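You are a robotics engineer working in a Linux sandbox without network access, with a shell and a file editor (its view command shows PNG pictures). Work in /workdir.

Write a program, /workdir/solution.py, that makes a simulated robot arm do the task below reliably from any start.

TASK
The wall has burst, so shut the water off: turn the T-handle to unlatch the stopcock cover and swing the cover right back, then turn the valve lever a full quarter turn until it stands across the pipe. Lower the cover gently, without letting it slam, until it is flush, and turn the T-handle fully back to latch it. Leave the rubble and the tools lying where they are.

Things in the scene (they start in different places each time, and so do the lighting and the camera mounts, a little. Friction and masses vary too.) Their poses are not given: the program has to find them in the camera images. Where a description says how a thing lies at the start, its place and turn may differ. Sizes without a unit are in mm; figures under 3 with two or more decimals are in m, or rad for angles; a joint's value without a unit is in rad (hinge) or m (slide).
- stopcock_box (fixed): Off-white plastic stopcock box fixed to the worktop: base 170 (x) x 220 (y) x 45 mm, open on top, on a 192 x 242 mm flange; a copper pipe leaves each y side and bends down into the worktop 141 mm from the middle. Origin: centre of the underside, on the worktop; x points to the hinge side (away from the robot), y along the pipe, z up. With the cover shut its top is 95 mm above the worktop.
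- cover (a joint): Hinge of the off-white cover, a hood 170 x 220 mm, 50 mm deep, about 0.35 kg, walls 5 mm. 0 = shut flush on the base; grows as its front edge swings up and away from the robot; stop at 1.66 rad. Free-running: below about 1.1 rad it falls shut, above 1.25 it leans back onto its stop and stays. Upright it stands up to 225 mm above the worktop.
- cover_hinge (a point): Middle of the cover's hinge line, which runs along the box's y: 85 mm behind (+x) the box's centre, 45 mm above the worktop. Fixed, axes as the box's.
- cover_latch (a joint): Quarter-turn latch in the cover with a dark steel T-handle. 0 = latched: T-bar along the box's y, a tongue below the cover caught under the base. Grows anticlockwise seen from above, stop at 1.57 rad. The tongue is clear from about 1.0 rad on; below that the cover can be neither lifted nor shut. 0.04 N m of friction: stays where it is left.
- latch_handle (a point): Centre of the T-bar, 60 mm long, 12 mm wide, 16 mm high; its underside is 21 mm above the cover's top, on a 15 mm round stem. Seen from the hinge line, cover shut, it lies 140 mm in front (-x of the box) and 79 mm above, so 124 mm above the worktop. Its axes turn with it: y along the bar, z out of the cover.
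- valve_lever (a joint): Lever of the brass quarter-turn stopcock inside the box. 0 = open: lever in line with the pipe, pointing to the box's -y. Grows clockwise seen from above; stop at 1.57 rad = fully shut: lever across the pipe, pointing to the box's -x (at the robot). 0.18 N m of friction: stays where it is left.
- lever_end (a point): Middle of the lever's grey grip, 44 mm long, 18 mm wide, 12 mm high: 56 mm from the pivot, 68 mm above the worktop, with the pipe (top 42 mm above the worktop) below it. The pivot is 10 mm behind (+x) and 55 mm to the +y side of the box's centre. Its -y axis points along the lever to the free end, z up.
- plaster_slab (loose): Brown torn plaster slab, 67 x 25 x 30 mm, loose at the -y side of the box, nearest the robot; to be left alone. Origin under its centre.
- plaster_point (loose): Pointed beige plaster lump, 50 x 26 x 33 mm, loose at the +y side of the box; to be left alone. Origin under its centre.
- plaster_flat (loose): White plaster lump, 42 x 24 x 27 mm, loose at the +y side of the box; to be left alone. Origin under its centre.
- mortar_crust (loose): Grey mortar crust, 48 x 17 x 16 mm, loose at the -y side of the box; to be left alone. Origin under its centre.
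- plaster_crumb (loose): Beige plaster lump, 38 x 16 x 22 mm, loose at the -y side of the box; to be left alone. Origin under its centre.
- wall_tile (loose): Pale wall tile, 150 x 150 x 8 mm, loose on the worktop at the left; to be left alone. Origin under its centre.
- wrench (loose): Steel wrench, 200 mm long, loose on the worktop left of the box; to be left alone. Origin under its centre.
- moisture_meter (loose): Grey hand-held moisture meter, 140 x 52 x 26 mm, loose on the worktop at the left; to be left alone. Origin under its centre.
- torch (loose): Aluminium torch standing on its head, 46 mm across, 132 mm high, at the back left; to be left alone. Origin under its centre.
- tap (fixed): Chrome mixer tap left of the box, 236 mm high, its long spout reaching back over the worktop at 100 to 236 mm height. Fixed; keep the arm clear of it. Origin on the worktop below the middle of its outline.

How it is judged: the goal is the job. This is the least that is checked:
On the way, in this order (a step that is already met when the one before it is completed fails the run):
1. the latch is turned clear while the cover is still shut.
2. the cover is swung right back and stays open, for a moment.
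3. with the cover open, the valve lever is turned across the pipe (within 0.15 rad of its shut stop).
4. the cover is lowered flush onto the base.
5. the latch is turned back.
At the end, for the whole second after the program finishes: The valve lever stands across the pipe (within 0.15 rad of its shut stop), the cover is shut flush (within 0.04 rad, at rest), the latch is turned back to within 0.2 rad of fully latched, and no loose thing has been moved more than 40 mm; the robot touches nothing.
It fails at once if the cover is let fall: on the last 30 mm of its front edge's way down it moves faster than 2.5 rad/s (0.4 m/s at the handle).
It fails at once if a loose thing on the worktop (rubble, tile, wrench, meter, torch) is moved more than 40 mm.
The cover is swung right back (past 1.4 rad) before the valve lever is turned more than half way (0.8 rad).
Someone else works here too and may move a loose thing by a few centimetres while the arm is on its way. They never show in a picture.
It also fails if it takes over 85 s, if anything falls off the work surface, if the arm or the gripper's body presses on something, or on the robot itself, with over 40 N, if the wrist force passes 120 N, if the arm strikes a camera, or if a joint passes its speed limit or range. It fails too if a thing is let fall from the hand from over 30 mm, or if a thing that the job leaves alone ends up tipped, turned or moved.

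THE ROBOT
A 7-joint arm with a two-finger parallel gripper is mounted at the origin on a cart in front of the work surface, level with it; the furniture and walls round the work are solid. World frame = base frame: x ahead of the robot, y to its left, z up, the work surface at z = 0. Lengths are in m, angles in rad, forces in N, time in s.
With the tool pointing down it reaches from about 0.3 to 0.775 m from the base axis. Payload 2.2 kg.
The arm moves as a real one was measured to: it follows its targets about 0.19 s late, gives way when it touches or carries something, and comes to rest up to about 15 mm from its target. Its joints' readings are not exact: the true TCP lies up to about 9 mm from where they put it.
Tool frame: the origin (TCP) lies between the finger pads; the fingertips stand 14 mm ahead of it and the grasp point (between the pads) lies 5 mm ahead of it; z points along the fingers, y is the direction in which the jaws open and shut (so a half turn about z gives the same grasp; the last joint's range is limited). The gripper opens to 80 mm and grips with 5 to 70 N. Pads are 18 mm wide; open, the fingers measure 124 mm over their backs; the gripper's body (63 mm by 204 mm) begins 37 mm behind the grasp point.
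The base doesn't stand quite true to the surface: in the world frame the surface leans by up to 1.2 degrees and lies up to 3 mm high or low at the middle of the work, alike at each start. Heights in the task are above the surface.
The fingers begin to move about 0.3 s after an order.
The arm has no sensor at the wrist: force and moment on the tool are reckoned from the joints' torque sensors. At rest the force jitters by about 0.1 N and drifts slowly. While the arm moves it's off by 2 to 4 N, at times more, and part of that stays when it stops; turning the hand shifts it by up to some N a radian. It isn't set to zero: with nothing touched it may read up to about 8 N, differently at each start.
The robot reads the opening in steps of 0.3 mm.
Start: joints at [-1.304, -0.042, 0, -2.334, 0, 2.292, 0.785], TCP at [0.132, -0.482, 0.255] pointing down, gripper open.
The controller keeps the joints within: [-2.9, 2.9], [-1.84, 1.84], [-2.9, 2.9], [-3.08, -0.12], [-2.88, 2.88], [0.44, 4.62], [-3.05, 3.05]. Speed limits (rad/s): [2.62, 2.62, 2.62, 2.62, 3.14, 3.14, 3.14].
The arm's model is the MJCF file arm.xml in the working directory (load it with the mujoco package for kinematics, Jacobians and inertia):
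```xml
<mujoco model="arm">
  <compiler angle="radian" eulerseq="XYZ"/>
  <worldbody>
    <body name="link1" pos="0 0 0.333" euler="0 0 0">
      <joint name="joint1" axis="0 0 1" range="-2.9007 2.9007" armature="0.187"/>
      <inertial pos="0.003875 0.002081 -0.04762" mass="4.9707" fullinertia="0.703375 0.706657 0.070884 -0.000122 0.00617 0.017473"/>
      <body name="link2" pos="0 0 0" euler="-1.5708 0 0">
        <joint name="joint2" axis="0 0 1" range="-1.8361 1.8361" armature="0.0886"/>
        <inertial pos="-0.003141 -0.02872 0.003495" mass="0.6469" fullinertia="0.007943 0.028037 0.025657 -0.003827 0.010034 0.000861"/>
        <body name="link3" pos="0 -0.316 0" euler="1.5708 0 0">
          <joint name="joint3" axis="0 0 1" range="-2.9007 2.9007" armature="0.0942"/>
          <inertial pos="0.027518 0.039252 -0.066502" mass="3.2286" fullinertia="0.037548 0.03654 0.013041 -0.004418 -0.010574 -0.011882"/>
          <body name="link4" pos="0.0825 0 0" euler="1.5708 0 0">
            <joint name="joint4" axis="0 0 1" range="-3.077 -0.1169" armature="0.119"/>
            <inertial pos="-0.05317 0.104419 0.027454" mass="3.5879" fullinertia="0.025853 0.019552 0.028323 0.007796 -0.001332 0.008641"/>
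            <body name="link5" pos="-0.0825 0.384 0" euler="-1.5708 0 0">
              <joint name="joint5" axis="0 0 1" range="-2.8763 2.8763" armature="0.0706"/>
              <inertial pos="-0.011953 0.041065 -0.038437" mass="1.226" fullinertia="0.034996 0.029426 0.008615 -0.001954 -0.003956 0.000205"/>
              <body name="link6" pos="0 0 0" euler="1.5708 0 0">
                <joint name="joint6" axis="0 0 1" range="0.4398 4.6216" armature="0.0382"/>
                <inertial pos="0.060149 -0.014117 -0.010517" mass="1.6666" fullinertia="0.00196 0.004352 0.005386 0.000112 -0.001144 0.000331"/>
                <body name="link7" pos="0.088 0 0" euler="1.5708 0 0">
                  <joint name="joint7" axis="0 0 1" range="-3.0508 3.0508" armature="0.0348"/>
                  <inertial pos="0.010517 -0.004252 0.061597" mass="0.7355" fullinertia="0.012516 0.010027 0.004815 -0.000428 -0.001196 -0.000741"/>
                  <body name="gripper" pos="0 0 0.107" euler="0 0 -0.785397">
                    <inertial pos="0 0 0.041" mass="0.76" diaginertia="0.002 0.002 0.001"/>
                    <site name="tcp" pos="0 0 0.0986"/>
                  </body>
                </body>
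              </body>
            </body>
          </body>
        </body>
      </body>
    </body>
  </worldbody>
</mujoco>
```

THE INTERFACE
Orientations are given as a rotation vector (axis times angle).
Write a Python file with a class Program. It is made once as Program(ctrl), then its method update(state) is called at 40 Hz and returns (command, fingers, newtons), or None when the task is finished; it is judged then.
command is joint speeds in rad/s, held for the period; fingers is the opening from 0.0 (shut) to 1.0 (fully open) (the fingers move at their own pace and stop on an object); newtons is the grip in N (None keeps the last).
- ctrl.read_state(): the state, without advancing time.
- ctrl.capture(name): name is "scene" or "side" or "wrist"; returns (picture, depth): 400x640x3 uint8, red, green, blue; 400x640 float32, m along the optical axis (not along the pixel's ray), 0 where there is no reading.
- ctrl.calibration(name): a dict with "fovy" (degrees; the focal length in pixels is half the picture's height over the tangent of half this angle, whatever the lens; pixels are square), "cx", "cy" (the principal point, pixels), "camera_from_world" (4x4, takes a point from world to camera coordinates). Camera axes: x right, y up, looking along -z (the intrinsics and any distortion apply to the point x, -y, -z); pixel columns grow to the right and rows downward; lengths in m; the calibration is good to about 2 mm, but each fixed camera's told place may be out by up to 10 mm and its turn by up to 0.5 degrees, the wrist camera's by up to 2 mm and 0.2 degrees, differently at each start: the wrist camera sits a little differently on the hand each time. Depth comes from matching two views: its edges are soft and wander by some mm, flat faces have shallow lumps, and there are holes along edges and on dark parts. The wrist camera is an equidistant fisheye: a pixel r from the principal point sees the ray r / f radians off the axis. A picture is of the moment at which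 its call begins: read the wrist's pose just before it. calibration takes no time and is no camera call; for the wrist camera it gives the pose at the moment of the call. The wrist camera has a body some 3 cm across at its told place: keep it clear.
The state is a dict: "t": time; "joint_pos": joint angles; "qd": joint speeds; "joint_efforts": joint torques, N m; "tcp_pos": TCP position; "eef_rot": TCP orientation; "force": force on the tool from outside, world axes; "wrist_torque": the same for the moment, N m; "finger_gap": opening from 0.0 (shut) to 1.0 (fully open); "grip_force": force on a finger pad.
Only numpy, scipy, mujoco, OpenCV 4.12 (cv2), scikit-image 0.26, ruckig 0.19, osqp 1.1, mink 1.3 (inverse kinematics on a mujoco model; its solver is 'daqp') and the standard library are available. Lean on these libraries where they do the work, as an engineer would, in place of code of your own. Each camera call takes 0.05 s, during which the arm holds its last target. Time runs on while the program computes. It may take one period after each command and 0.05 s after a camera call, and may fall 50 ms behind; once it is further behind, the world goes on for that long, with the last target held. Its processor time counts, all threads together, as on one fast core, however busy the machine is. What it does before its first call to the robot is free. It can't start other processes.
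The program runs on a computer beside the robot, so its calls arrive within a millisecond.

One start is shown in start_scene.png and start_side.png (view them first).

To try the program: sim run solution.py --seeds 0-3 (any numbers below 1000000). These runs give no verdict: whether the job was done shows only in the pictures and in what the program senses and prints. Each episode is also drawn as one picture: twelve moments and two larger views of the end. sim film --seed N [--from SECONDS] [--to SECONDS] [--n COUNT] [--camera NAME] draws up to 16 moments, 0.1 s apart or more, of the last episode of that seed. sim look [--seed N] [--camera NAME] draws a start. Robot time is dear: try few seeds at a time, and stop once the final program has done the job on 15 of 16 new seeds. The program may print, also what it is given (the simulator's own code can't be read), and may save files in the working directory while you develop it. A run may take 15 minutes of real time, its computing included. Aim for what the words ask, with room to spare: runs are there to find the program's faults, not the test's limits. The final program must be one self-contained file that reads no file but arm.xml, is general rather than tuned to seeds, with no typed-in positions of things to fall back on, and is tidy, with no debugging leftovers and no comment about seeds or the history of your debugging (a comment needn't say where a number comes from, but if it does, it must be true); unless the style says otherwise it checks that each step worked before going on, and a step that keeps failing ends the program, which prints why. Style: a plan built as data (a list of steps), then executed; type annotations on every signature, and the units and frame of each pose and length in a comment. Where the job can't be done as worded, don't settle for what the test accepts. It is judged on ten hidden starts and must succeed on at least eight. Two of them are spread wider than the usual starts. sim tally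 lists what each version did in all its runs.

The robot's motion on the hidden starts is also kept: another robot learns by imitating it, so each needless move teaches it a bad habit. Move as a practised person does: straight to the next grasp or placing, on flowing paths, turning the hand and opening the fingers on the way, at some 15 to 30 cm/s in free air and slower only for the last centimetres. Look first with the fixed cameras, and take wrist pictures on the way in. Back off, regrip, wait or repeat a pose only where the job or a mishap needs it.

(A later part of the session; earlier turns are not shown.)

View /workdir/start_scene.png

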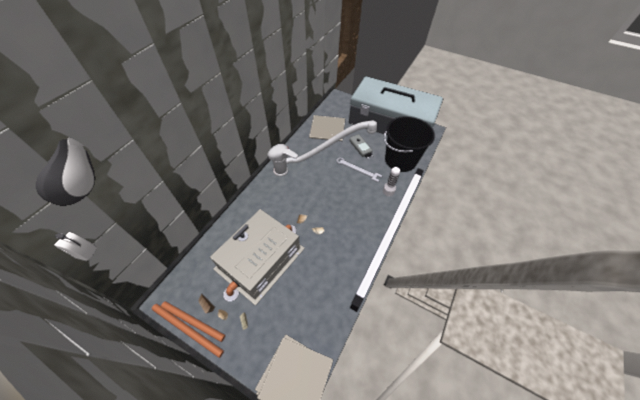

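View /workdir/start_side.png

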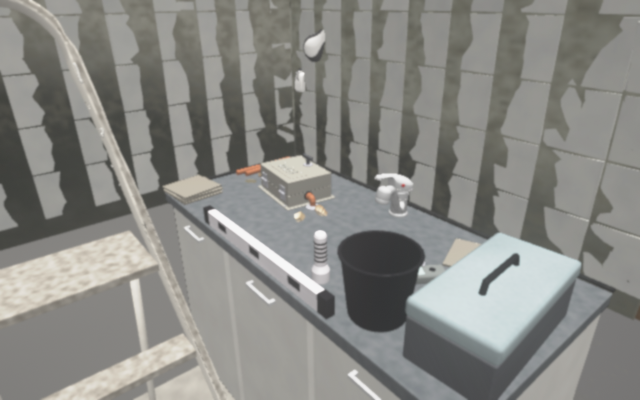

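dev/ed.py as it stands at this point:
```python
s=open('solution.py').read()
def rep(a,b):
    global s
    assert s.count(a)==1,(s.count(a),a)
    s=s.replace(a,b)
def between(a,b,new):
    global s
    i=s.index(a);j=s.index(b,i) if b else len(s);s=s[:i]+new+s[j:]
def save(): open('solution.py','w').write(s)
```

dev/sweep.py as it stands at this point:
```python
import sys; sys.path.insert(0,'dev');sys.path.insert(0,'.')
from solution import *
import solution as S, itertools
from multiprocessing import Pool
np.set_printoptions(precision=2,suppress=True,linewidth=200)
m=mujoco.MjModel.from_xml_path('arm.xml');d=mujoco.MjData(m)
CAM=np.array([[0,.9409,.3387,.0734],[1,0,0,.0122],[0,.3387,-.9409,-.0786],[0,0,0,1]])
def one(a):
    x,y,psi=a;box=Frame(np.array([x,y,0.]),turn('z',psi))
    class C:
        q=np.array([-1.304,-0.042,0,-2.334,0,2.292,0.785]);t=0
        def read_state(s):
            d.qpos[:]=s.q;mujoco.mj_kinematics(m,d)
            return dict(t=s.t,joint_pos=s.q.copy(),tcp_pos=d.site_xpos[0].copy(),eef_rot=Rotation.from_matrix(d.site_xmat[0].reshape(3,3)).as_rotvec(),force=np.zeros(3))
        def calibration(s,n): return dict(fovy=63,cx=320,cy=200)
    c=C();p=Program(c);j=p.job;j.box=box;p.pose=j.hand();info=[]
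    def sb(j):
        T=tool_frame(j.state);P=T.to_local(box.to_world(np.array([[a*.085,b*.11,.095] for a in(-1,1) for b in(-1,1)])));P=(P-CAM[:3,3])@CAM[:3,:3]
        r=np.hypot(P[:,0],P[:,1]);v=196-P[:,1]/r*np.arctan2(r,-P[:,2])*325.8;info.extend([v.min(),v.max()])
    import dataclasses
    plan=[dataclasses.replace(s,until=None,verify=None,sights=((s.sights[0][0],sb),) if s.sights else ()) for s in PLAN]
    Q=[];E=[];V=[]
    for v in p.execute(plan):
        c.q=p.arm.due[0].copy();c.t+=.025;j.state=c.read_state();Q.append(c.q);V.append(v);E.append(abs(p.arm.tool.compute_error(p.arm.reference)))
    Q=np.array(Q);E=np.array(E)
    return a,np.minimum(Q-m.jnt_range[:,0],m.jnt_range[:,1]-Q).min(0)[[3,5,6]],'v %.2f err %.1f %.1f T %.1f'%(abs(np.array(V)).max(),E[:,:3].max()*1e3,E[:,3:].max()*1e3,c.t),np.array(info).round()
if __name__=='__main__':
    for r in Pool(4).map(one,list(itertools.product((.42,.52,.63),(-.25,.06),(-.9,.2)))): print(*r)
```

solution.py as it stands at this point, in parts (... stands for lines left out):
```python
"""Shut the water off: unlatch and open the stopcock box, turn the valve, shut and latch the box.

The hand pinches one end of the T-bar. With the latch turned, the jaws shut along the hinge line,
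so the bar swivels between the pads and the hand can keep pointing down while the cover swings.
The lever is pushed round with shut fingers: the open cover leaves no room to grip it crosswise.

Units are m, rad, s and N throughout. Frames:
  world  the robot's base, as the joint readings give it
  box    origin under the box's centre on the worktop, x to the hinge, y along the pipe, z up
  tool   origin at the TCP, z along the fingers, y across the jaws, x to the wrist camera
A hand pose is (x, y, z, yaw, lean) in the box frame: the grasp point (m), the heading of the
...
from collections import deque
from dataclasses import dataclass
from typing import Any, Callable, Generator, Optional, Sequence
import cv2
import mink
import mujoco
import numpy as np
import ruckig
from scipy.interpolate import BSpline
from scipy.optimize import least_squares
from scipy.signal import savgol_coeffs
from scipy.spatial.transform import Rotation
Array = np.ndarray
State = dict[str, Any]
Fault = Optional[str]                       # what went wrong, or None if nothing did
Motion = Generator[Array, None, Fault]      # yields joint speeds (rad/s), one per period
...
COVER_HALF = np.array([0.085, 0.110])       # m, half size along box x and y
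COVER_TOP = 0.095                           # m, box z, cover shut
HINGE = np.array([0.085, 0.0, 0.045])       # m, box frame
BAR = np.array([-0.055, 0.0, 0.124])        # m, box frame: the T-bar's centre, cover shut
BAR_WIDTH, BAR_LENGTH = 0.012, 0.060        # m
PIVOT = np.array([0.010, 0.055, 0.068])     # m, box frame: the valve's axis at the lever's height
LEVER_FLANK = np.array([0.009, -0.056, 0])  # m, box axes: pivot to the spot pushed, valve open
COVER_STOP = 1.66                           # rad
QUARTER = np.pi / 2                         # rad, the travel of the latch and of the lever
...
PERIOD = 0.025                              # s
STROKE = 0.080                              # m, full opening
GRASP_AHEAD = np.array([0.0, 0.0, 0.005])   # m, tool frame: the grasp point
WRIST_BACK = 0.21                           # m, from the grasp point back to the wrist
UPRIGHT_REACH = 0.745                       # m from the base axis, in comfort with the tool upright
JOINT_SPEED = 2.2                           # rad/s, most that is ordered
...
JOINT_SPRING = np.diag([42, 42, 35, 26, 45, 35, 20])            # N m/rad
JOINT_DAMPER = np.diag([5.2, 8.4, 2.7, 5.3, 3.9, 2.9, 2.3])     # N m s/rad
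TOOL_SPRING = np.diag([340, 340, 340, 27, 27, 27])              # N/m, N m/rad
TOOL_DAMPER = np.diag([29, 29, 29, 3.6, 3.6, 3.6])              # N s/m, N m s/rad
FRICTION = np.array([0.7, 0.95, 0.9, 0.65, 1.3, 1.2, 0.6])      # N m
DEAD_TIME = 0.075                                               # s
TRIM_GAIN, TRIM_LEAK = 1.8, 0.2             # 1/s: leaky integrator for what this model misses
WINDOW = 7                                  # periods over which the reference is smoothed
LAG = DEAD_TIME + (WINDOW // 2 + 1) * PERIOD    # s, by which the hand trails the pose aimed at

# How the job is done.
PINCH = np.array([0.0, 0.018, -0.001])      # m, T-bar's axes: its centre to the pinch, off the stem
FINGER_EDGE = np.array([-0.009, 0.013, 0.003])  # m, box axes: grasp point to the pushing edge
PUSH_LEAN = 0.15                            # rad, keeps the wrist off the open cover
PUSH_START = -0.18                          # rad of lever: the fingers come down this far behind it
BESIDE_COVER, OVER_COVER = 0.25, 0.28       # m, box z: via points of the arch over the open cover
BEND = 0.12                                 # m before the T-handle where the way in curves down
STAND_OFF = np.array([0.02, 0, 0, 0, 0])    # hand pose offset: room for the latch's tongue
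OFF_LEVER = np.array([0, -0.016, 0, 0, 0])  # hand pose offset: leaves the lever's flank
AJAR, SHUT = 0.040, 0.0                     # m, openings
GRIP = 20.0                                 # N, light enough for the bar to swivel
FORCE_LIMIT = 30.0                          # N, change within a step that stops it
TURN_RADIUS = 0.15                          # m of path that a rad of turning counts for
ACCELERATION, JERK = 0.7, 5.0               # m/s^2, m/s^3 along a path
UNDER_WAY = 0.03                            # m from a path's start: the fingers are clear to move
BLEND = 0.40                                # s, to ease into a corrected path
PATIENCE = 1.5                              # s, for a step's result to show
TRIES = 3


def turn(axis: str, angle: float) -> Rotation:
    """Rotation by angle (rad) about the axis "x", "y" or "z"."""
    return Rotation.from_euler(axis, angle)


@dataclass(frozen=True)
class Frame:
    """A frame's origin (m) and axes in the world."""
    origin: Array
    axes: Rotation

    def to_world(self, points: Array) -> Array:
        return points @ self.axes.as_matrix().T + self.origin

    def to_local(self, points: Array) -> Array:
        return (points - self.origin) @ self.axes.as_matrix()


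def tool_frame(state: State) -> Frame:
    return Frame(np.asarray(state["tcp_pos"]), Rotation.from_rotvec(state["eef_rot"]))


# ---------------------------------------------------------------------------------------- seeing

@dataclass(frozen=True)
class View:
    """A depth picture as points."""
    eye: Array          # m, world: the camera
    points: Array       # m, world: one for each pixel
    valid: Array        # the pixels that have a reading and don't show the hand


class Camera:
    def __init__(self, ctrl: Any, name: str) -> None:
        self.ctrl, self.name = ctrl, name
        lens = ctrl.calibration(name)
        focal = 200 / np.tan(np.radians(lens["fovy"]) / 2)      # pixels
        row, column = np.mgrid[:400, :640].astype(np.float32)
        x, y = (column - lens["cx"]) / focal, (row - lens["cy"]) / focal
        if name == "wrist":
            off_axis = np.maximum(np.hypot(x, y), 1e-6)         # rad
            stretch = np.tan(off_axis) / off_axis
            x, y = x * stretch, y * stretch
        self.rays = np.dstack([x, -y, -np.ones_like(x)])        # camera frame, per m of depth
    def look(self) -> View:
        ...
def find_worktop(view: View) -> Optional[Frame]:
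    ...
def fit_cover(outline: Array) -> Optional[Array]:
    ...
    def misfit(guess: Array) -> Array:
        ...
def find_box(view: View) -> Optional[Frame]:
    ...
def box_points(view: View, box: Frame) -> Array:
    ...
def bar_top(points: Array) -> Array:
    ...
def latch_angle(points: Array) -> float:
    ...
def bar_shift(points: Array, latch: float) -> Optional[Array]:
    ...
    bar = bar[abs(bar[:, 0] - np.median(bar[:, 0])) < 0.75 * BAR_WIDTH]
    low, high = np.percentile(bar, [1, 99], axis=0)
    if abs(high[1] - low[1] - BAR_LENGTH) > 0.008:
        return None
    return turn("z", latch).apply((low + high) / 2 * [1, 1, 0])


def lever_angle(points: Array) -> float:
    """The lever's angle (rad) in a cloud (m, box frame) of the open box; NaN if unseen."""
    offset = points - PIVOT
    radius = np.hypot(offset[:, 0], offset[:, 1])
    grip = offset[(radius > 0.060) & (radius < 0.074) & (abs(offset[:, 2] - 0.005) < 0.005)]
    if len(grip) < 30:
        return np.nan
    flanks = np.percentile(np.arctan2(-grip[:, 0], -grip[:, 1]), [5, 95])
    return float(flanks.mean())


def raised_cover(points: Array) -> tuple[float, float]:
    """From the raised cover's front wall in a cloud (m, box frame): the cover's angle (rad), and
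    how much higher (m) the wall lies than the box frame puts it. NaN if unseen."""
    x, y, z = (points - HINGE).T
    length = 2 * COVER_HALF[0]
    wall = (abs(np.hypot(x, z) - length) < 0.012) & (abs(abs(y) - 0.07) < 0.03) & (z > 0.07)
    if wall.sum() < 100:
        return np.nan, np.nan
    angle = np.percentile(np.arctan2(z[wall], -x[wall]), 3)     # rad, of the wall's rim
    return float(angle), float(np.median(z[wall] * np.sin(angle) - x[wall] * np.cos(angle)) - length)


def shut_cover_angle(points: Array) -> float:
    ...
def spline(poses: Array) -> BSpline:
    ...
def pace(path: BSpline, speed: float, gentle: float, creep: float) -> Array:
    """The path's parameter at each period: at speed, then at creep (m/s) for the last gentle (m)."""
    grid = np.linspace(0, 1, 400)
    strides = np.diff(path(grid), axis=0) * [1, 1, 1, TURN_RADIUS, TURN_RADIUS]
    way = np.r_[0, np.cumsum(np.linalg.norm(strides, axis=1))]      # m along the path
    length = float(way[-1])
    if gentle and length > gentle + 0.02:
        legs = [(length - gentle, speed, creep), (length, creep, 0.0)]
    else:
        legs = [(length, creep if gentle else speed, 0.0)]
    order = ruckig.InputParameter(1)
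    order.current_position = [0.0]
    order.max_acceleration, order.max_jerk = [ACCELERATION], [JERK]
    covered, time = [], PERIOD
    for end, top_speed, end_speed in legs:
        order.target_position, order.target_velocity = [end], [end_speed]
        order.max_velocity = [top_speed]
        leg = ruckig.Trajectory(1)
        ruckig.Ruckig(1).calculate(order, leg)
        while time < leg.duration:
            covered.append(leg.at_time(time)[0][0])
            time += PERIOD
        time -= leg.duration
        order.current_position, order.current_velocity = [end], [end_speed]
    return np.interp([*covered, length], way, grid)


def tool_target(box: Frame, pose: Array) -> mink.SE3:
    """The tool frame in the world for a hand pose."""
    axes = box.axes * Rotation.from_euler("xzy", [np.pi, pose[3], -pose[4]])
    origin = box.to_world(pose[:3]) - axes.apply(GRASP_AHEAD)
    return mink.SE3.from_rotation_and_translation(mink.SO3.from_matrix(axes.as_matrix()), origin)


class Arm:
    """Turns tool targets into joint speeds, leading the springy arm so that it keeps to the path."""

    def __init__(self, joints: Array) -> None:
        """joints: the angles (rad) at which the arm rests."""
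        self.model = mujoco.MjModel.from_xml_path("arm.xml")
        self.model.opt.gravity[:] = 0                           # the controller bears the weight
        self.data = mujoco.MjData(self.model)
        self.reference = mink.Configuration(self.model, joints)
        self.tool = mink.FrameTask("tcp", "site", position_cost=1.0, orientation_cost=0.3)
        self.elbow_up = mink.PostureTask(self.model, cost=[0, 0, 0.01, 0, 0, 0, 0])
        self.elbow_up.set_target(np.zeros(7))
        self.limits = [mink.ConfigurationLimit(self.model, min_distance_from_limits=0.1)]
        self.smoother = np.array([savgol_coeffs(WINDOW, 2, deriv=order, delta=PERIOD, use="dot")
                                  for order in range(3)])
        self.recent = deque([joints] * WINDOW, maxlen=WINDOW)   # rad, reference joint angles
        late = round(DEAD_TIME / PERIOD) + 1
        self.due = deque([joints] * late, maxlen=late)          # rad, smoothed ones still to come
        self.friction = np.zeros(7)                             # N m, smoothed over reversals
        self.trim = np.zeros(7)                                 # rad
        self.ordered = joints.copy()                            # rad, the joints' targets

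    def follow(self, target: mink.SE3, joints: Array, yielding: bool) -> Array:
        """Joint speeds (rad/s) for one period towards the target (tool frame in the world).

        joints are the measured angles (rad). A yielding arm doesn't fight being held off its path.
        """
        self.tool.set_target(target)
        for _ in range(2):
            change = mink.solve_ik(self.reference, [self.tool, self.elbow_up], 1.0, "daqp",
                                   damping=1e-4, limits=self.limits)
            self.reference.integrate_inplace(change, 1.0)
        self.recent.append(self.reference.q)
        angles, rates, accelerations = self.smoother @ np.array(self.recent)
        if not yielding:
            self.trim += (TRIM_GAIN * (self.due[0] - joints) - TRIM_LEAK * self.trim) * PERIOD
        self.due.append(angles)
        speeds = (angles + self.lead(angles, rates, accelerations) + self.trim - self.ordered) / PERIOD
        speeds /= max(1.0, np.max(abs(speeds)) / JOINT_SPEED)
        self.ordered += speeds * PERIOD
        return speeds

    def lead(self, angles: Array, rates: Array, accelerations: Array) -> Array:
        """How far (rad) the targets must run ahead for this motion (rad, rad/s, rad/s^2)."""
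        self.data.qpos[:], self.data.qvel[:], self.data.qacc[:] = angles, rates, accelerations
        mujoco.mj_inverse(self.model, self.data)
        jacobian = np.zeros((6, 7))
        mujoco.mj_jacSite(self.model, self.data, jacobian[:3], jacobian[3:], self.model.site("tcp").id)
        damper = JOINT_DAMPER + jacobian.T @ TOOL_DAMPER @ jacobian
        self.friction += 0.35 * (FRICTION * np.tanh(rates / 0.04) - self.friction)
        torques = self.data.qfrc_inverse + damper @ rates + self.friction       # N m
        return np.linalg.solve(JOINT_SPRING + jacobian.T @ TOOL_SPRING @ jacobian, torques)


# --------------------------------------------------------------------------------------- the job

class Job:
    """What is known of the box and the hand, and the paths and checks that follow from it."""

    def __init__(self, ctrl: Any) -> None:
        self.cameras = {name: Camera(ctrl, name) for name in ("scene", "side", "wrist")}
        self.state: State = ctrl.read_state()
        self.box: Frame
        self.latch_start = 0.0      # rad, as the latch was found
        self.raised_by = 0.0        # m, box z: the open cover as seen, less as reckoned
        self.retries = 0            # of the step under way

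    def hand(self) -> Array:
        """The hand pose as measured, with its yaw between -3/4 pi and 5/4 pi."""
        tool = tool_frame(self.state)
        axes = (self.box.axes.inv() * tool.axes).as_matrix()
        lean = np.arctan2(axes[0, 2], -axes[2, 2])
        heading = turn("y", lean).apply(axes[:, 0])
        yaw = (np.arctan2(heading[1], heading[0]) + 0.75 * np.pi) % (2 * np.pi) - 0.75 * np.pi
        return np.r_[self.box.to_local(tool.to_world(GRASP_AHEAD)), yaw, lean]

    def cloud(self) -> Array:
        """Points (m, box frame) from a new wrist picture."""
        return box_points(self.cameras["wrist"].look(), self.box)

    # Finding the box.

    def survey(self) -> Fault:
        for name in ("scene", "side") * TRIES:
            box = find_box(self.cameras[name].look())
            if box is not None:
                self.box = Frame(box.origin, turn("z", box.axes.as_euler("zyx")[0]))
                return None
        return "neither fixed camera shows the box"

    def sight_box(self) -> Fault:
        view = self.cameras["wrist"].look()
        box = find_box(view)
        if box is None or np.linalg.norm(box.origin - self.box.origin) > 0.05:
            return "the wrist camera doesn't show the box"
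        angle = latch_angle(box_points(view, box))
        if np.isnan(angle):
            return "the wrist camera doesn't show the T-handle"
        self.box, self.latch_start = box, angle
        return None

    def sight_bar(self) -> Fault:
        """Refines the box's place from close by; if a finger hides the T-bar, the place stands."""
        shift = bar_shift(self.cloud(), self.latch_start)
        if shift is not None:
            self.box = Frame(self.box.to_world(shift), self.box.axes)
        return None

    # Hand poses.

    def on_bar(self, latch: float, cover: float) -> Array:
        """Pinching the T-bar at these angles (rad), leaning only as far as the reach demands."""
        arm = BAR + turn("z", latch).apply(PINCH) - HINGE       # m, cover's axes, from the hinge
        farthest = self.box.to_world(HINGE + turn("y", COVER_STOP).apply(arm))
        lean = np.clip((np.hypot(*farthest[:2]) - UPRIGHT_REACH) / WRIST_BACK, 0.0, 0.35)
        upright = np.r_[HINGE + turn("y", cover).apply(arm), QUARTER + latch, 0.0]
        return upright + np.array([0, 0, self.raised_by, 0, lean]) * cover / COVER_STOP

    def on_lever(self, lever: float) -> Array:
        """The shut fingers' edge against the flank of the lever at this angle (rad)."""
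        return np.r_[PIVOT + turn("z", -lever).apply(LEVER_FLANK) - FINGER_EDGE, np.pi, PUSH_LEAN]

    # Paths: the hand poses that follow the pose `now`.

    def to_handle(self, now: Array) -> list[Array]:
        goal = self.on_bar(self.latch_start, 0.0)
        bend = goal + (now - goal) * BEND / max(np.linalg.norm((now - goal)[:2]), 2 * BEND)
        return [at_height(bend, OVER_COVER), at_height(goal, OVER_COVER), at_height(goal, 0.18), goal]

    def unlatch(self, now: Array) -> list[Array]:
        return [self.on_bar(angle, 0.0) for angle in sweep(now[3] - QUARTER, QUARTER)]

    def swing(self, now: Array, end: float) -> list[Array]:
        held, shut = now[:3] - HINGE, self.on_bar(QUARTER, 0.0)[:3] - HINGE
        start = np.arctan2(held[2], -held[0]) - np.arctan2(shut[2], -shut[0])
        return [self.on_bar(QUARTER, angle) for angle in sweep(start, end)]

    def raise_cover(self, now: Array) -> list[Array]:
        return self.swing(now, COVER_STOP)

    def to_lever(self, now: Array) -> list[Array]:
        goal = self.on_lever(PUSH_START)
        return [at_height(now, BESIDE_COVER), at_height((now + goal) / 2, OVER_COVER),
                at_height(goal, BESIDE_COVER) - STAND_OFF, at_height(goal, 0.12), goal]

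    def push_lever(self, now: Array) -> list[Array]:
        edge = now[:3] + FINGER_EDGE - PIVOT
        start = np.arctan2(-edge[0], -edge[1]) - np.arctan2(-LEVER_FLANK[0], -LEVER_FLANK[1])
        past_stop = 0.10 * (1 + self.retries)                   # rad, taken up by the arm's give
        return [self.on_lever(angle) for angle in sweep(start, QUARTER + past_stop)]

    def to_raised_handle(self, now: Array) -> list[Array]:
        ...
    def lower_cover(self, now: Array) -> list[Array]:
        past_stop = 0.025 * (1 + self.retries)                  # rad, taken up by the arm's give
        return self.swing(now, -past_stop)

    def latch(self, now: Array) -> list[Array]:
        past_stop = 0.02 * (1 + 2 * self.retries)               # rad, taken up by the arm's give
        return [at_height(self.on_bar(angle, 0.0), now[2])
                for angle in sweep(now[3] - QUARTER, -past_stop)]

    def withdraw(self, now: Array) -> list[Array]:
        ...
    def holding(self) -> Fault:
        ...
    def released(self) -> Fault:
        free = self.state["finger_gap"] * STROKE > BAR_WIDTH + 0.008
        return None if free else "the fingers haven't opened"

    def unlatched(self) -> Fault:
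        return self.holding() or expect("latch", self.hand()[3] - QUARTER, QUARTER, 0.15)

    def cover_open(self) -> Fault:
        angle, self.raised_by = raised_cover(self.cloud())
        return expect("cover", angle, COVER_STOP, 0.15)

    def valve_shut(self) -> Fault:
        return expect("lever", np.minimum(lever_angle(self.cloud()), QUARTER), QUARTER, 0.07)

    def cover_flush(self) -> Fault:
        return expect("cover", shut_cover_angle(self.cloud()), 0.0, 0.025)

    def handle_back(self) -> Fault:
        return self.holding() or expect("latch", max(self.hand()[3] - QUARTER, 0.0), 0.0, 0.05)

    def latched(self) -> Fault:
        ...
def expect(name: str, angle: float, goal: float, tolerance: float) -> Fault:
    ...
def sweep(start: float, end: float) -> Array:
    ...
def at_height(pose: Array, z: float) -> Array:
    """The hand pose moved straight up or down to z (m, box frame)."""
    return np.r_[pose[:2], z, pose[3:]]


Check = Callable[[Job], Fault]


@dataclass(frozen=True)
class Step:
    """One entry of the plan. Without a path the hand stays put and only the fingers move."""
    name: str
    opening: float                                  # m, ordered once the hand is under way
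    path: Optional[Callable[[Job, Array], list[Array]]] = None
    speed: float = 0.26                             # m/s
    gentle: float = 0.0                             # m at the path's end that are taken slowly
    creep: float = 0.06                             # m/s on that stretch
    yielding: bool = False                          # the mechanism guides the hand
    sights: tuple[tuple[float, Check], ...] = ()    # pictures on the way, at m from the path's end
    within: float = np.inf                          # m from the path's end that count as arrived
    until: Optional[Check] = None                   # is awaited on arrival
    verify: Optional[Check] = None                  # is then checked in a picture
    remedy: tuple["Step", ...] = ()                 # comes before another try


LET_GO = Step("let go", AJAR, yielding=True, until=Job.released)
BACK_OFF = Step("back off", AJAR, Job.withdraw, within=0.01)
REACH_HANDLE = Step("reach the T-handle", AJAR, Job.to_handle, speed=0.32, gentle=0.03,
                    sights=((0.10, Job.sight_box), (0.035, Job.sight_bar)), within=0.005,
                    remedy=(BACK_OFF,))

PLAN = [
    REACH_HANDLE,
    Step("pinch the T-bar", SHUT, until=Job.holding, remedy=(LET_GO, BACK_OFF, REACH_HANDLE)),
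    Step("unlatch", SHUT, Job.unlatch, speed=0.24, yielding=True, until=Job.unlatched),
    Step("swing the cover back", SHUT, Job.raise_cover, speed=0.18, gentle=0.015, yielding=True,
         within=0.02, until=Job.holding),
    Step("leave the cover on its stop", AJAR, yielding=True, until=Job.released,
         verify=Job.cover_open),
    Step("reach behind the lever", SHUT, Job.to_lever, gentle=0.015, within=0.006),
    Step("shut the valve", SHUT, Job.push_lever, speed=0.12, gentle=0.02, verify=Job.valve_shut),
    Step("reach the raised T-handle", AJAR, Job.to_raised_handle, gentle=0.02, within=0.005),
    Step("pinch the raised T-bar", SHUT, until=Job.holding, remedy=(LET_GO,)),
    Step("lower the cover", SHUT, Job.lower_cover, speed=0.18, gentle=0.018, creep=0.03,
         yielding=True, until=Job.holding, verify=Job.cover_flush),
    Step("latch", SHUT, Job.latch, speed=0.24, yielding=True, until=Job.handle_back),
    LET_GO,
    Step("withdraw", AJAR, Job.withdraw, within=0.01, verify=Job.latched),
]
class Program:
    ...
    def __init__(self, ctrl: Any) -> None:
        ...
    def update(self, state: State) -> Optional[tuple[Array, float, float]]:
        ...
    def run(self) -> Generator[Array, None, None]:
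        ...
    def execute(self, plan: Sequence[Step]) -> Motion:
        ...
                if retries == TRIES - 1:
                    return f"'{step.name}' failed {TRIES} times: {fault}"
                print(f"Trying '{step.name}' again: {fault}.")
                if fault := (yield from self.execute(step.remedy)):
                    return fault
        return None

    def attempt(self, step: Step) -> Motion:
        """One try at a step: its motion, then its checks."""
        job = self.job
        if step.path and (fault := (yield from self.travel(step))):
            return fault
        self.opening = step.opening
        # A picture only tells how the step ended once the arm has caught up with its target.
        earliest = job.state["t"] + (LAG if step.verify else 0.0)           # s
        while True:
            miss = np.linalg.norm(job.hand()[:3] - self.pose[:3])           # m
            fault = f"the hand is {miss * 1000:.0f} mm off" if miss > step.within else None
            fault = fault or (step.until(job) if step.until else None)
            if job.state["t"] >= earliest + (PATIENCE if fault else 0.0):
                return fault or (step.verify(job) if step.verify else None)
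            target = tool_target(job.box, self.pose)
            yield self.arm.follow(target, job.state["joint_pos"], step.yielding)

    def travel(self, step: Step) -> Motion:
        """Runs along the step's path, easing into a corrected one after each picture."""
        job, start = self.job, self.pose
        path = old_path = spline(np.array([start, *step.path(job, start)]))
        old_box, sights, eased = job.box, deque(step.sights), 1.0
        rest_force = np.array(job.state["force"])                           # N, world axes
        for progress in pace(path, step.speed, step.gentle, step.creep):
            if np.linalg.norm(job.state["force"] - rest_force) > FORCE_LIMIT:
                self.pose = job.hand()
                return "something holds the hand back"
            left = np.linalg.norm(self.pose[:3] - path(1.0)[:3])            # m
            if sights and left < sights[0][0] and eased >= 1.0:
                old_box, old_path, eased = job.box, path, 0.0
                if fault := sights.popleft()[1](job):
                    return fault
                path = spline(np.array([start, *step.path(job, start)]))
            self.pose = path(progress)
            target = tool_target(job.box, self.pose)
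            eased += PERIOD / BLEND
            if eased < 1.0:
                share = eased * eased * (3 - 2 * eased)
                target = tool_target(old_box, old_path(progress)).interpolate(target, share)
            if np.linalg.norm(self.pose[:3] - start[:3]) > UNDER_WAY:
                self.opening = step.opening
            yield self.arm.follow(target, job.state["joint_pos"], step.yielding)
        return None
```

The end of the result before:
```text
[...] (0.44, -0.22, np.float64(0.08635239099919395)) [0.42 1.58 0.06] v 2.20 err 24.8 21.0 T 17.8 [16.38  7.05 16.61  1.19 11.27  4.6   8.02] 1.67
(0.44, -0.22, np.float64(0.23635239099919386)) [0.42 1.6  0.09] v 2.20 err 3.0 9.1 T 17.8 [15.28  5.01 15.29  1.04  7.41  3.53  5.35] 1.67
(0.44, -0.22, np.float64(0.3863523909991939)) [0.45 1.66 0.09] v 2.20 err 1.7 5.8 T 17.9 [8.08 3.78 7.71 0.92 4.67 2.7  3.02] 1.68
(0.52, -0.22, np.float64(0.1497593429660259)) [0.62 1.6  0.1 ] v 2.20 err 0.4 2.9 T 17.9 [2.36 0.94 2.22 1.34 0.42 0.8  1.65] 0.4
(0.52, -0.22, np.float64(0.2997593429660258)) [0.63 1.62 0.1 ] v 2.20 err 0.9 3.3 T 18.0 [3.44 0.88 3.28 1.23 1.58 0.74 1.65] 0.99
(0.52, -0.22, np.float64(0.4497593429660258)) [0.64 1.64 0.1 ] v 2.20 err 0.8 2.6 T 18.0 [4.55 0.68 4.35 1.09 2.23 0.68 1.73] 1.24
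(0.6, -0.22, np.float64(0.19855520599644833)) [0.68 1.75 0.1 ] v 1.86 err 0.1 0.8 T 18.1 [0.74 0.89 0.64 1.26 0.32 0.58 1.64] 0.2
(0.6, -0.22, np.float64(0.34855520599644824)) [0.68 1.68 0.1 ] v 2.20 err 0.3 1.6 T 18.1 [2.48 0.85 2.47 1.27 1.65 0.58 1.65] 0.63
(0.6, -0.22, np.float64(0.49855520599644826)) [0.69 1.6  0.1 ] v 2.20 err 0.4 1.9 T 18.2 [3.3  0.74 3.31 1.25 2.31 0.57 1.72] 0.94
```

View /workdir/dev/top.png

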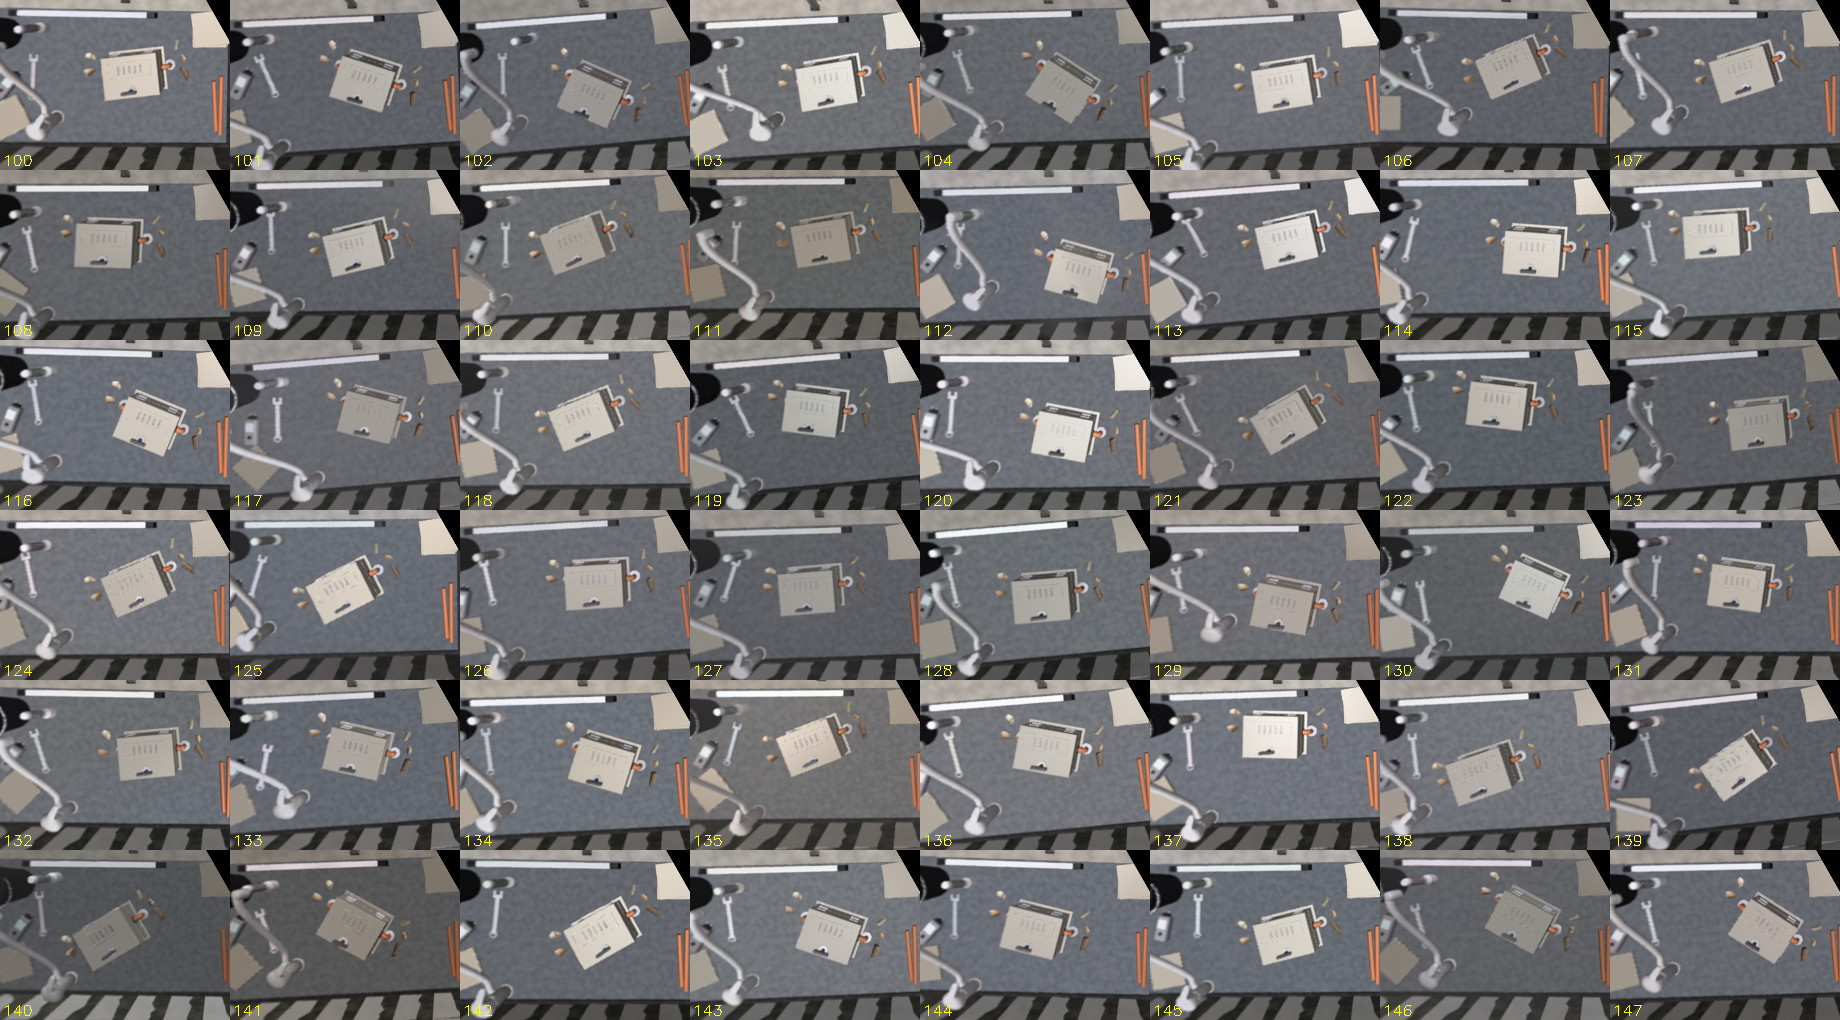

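```bash
cd /workdir; cat > dev/e4.py <<'E'
from ed import *
between("FINGER_EDGE =","PUSH_START =","PUSH_LEAN = 0.15                            # rad, the wrist's lean as the lever meets its stop\n")
rep("STAND_OFF = np.array([0.02, 0, 0, 0, 0]) ","STAND_OFF = np.array([0.03, 0, 0, 0, 0]) ")
rep("class Job:",'''@dataclass(frozen=True)
class Stance:
    """One of the two ways round that the hand can work; the last joint's range decides which."""
    yaw: float          # rad, box frame: of the hand from unlatching to latching
    opening: float      # m, for pushing the lever
    edge: Array         # m, box axes: from the grasp point to the finger's edge that pushes
    lean: float         # rad, as the push begins: keeps wrist and camera off the open cover


CAMERA_IN_FRONT = Stance(np.pi, SHUT, np.array([-0.009, 0.013, 0.003]), PUSH_LEAN)
# With the fingers spread and one of them pushing, the camera passes beside the latch's tongue.
CAMERA_BEHIND = Stance(0.0, STROKE, np.array([-0.012, 0.013 + STROKE / 2, 0.002]), 0.45)


class Job:''')
rep("        self.box: Frame\n","        self.box: Frame\n        self.stance: Stance\n")
rep('''with its yaw between -3/4 pi and 5/4 pi."""''','''with its yaw between -7/8 pi and 9/8 pi."""''')
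rep("+ 0.75 * np.pi) % (2 * np.pi) - 0.75 * np.pi","+ 0.875 * np.pi) % (2 * np.pi) - 0.875 * np.pi")
rep('''                self.box = Frame(box.origin, turn("z", box.axes.as_euler("zyx")[0]))
''','''                heading = box.axes.as_euler("zyx")[0]                       # rad, world
                skew = heading - np.arctan2(box.origin[1], box.origin[0])   # rad, off the arm's line
                self.box = Frame(box.origin, turn("z", heading))
                self.stance = CAMERA_IN_FRONT if skew < 0.1 else CAMERA_BEHIND
''')
rep('''    # Hand poses.''','''    def sight_cover(self) -> Fault:
        """Checks that the cover stays open by itself, and refines its height."""
        angle, raised_by = raised_cover(self.cloud())
        fault = expect("cover", angle, COVER_STOP, 0.15)
        if not fault:
            self.raised_by = raised_by
        return fault

    # Hand poses, and the angles that they stand for.''')
rep("QUARTER + latch, 0.0]","self.stance.yaw - QUARTER + latch, 0.0]")
between("    def on_lever","    # Paths",'''    def on_lever(self, lever: float) -> Array:
        """A finger's edge against the flank of the lever at this angle (rad)."""
        point = PIVOT + turn("z", -lever).apply(LEVER_FLANK) - self.stance.edge     # m, box frame
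        lean = self.stance.lean + (PUSH_LEAN - self.stance.lean) * (lever - PUSH_START) / (
            QUARTER - PUSH_START)
        return np.r_[point, self.stance.yaw, lean]

    def latch_at(self, pose: Array) -> float:
        """The latch's angle (rad) with the T-bar pinched at this hand pose."""
        return pose[3] - self.stance.yaw + QUARTER

    def cover_at(self, pose: Array) -> float:
        """The cover's angle (rad) with the T-bar pinched at this hand pose."""
        held, shut = pose[:3] - HINGE, self.on_bar(QUARTER, 0.0)[:3] - HINGE        # m, box axes
        return np.arctan2(held[2], -held[0]) - np.arctan2(shut[2], -shut[0])

    def lever_at(self, pose: Array) -> float:
        """The lever's angle (rad) when pushed to this hand pose."""
        edge = pose[:3] + self.stance.edge - PIVOT                                  # m, box axes
        return np.arctan2(-edge[0], -edge[1]) - np.arctan2(-LEVER_FLANK[0], -LEVER_FLANK[1])

''')
rep("sweep(now[3] - QUARTER, QUARTER)","sweep(self.latch_at(now), QUARTER)")
rep("sweep(now[3] - QUARTER, -past_stop)","sweep(self.latch_at(now), -past_stop)")
between("    def swing(","    def raise_cover","")
rep("self.swing(now, COVER_STOP)","[self.on_bar(QUARTER, angle) for angle in sweep(self.cover_at(now), COVER_STOP)]")
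rep("self.swing(now, -past_stop)","[self.on_bar(QUARTER, angle) for angle in sweep(self.cover_at(now), -past_stop)]")
between("        edge = now[:3] + FINGER_EDGE","        past_stop = 0.10","")
rep("sweep(start, QUARTER + past_stop)","sweep(self.lever_at(now), QUARTER + past_stop)")
rep("at_height(goal, BESIDE_COVER) - STAND_OFF, at_height(goal, 0.12), goal]","at_height(goal, BESIDE_COVER) - STAND_OFF, at_height(goal, 0.12) - STAND_OFF / 2, goal]")
rep("self.hand()[3] - QUARTER, QUARTER, 0.15)","self.latch_at(self.hand()), QUARTER, 0.15)")
rep("max(self.hand()[3] - QUARTER, 0.0), 0.0, 0.05)","max(self.latch_at(self.hand()), 0.0), 0.0, 0.05)")
between("    def cover_open","    def cover_flush",'''    def lever_home(self) -> Fault:
        return expect("lever", min(self.lever_at(self.hand()), QUARTER), QUARTER, 0.10)

    def valve_shut(self) -> Fault:
        return expect("lever", np.minimum(lever_angle(self.cloud()), QUARTER), QUARTER, 0.14)

''')
between("def lever_angle","def raised_cover",'''def lever_angle(points: Array) -> float:
    """The lever's angle (rad) in a cloud (m, box frame) of the open box; NaN if unseen."""
    offset = points - PIVOT
    top = offset[abs(offset[:, 2] - 0.004) < 0.006]
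    radius, angle = np.hypot(top[:, 0], top[:, 1]), np.arctan2(-top[:, 0], -top[:, 1])
    # The hand hides part of the lever: take the outermost ring that shows its whole width.
    for ring in np.arange(0.068, 0.018, -0.004):                # m from the pivot
        across = angle[abs(radius - ring) < 0.003]
        if len(across) >= 20:
            low, high = np.percentile(across, [3, 97])
            if 0.011 < (high - low) * ring < 0.022:
                return float(low + high) / 2
    return np.nan


''')
rep("    opening: float                                  # m, ordered once the hand is under way","    opening: Optional[float]                        # m, once under way; None: the stance's")
rep('''    Step("leave the cover on its stop", AJAR, yielding=True, until=Job.released,
         verify=Job.cover_open),
    Step("reach behind the lever", SHUT, Job.to_lever, gentle=0.015, within=0.006),
    Step("shut the valve", SHUT, Job.push_lever, speed=0.12, gentle=0.02, verify=Job.valve_shut),
''','''    LET_GO,
    Step("reach behind the lever", None, Job.to_lever, gentle=0.015,
         sights=((0.21, Job.sight_cover),), within=0.006),
    Step("shut the valve", None, Job.push_lever, speed=0.12, gentle=0.02, creep=0.05,
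         until=Job.lever_home, verify=Job.valve_shut),
''')
rep("        self.opening = step.opening\n        # A","        self.set_fingers(step)\n        # A")
rep("                self.opening = step.opening\n","                self.set_fingers(step)\n")
rep("    def attempt(",'''    def set_fingers(self, step: Step) -> None:
        self.opening = self.job.stance.opening if step.opening is None else step.opening

    def attempt(''')
rep('''"""The path's parameter at each period: at speed, then at creep (m/s) for the last gentle (m)."""''','''"""For each period, the path's parameter and the way left (m).

    The path is taken at speed (m/s), but its last gentle (m) at creep (m/s).
    """''')
rep("    return np.interp([*covered, length], way, grid)","    covered.append(length)\n    return np.c_[np.interp(covered, way, grid), length - np.array(covered)]")
rep("for progress in pace(","for progress, left in pace(")
between("            left = np.linalg.norm","            if sights and","")
rep("(0.10, Job.sight_box)","(0.098, Job.sight_box)")
rep("The lever is pushed round with shut fingers:","The lever is pushed round with a fingertip:")
save()
E
python dev/e4.py; python - <<'E'
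s=open('dev/sweep.py').read()
s=s.replace("j.box=box;","j.box=box;j.stance=CAMERA_IN_FRONT if psi-np.arctan2(y,x)<.1 else CAMERA_BEHIND;")
s=s.replace("if s.sights else","if len(s.sights)==2 else")
s=s.replace("    for v in p.execute(plan):\n","    cl={}\n    for k,st in enumerate(plan):\n      for v in p.execute([st]):\n        if k in (5,6,7): clear(j,cl)\n")
s=s.replace("np.array(info).round()","np.array(info).round(),{k:round(v*1e3) for k,v in cl.items()}")
s=s.replace("def one(",'''def grid(lo,hi): return np.stack(np.meshgrid(*[np.linspace(a,b,int((b-a)/.005)+2) for a,b in zip(lo,hi)]),-1).reshape(-1,3)
cov=np.vstack([grid([-.17,-.11,0],[-.165,.11,.05]),grid([-.17,-.11,0],[0,-.105,.01]),grid([-.17,.105,0],[0,.11,.01])]);cov=turn('y',1.66).apply(cov)+HINGE
OB=dict(cov=cov,tng=grid([.080,-.028,.177],[.1,.007,.192]),nut=grid([0,.045,.07],[.02,.065,.079]))
def clear(j,cl):
    T=tool_frame(j.state)
    for n,P in OB.items():
        P=T.to_local(j.box.to_world(P))
        for m_,dd in (('cam',np.linalg.norm(P-CAM[:3,3],axis=1)-.015),('body',np.linalg.norm(np.maximum(abs(P-[0,0,-.065])-[.0315,.102,.033],0),axis=1)),('fing',np.linalg.norm(np.maximum(abs(P-[0,0,-.009])-[.01,.062 if n!='nut' else 0,.023],0),axis=1))):
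            if dd.min()<.04: cl[m_+'-'+n]=min(cl.get(m_+'-'+n,1),dd.min())
def one(''')
s=s[:s.index("    for r in Pool")]+"    for r in Pool(4).map(one,[(x,y,round(float(np.arctan2(y,x)+r),2)) for x,y in ((.42,-.1),(.46,-.24),(.52,.04),(.63,-.15)) for r in (-.7,.09,.11,.7,1.2)]): print(*r)\n"
open('dev/sweep.py','w').write(s)
E
OMP_NUM_THREADS=1 python dev/sweep.py
```

```text
(0.42, -0.1, -0.93) [0.28 1.62 1.19] v 1.81 err 0.0 0.0 T 18.0 [  6. 282.] {'body-cov': 22, 'fing-cov': 14, 'body-tng': 27, 'body-nut': 18, 'fing-nut': 29}
(0.42, -0.1, -0.14) [0.21 1.47 0.41] v 1.86 err 0.0 0.2 T 18.1 [ -0. 283.] {'body-cov': 22, 'fing-cov': 14, 'body-tng': 27, 'body-nut': 18, 'fing-nut': 29}
(0.42, -0.1, -0.12) [0.21 1.48 0.76] v 2.20 err 0.0 0.2 T 17.7 [ 56. 304.] {'body-cov': 22, 'fing-cov': 14, 'cam-cov': 22, 'body-tng': 40, 'cam-tng': 22, 'body-nut': 7}
(0.42, -0.1, 0.47) [0.26 1.63 1.44] v 1.86 err 0.0 0.0 T 17.6 [ 36. 291.] {'body-cov': 22, 'fing-cov': 14, 'cam-cov': 22, 'body-tng': 40, 'cam-tng': 22, 'body-nut': 7}
(0.42, -0.1, 0.97) [0.34 1.75 1.62] v 1.85 err 0.0 0.0 T 17.6 [ 14. 275.] {'body-cov': 22, 'fing-cov': 14, 'cam-cov': 22, 'body-tng': 40, 'cam-tng': 22, 'body-nut': 7}
(0.46, -0.24, -1.18) [0.55 1.7  1.22] v 1.80 err 0.0 0.0 T 17.7 [  7. 283.] {'body-cov': 22, 'fing-cov': 14, 'body-tng': 27, 'body-nut': 18, 'fing-nut': 29}
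(0.46, -0.24, -0.39) [0.49 1.6  0.51] v 1.84 err 0.0 0.0 T 17.8 [ -2. 283.] {'body-cov': 22, 'fing-cov': 14, 'body-tng': 27, 'body-nut': 18, 'fing-nut': 29}
(0.46, -0.24, -0.37) [0.49 1.49 0.76] v 2.20 err 0.0 0.2 T 17.5 [ 55. 303.] {'body-cov': 22, 'fing-cov': 14, 'cam-cov': 22, 'body-tng': 40, 'cam-tng': 22, 'body-nut': 7}
(0.46, -0.24, 0.22) [0.54 1.7  1.42] v 1.85 err 0.0 0.0 T 17.4 [ 40. 291.] {'body-cov': 22, 'fing-cov': 14, 'cam-cov': 22, 'body-tng': 40, 'cam-tng': 22, 'body-nut': 7}
(0.46, -0.24, 0.72) [0.62 1.75 1.81] v 1.84 err 0.0 0.0 T 17.3 [ 13. 272.] {'body-cov': 22, 'fing-cov': 14, 'cam-cov': 22, 'body-tng': 40, 'cam-tng': 22, 'body-nut': 7}
(0.52, 0.04, -0.62) [0.35 1.69 1.22] v 1.80 err 0.0 0.0 T 18.5 [  5. 278.] {'body-cov': 22, 'fing-cov': 14, 'body-tng': 27, 'body-nut': 18, 'fing-nut': 29}
(0.52, 0.04, 0.17) [0.36 1.61 0.51] v 1.84 err 0.0 0.0 T 18.5 [ 12. 287.] {'body-cov': 22, 'fing-cov': 14, 'body-tng': 27, 'body-nut': 18, 'fing-nut': 29}
(0.52, 0.04, 0.19) [0.36 1.5  0.76] v 2.20 err 0.0 0.2 T 18.2 [ 45. 298.] {'body-cov': 22, 'fing-cov': 14, 'cam-cov': 22, 'body-tng': 40, 'cam-tng': 22, 'body-nut': 7}
(0.52, 0.04, 0.78) [0.39 1.69 1.42] v 1.85 err 0.0 0.0 T 18.1 [ 23. 281.] {'body-cov': 22, 'fing-cov': 14, 'cam-cov': 22, 'body-tng': 40, 'cam-tng': 22, 'body-nut': 7}
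(0.52, 0.04, 1.28) [0.43 1.75 1.81] v 1.84 err 0.0 0.0 T 18.1 [ -1. 265.] {'body-cov': 22, 'fing-cov': 14, 'cam-cov': 22, 'body-tng': 40, 'cam-tng': 22, 'body-nut': 7}
(0.63, -0.15, -0.93) [0.62 1.7  1.34] v 1.79 err 0.0 0.0 T 18.3 [  1. 274.] {'cam-cov': 33, 'body-cov': 14, 'fing-cov': 11, 'body-tng': 27, 'body-nut': 18, 'fing-nut': 29}
(0.63, -0.15, -0.14) [0.62 1.77 0.55] v 1.84 err 0.0 0.0 T 18.4 [ 11. 286.] {'cam-cov': 25, 'body-cov': 8, 'fing-cov': 9, 'body-tng': 27, 'body-nut': 18, 'fing-nut': 29}
(0.63, -0.15, -0.12) [0.62 1.58 0.77] v 1.91 err 0.0 0.1 T 18.0 [ 49. 298.] {'body-cov': 8, 'fing-cov': 9, 'cam-cov': 22, 'body-tng': 40, 'cam-tng': 22, 'body-nut': 7}
(0.63, -0.15, 0.47) [0.65 1.7  1.41] v 1.85 err 0.0 0.0 T 17.9 [ 21. 280.] {'body-cov': 14, 'fing-cov': 12, 'cam-cov': 22, 'body-tng': 40, 'cam-tng': 22, 'body-nut': 7}
(0.63, -0.15, 0.97) [0.67 1.55 1.95] v 1.83 err 0.0 0.0 T 17.9 [ -4. 260.] {'body-cov': 22, 'fing-cov': 14, 'cam-cov': 22, 'body-tng': 40, 'cam-tng': 22, 'body-nut': 7}
```

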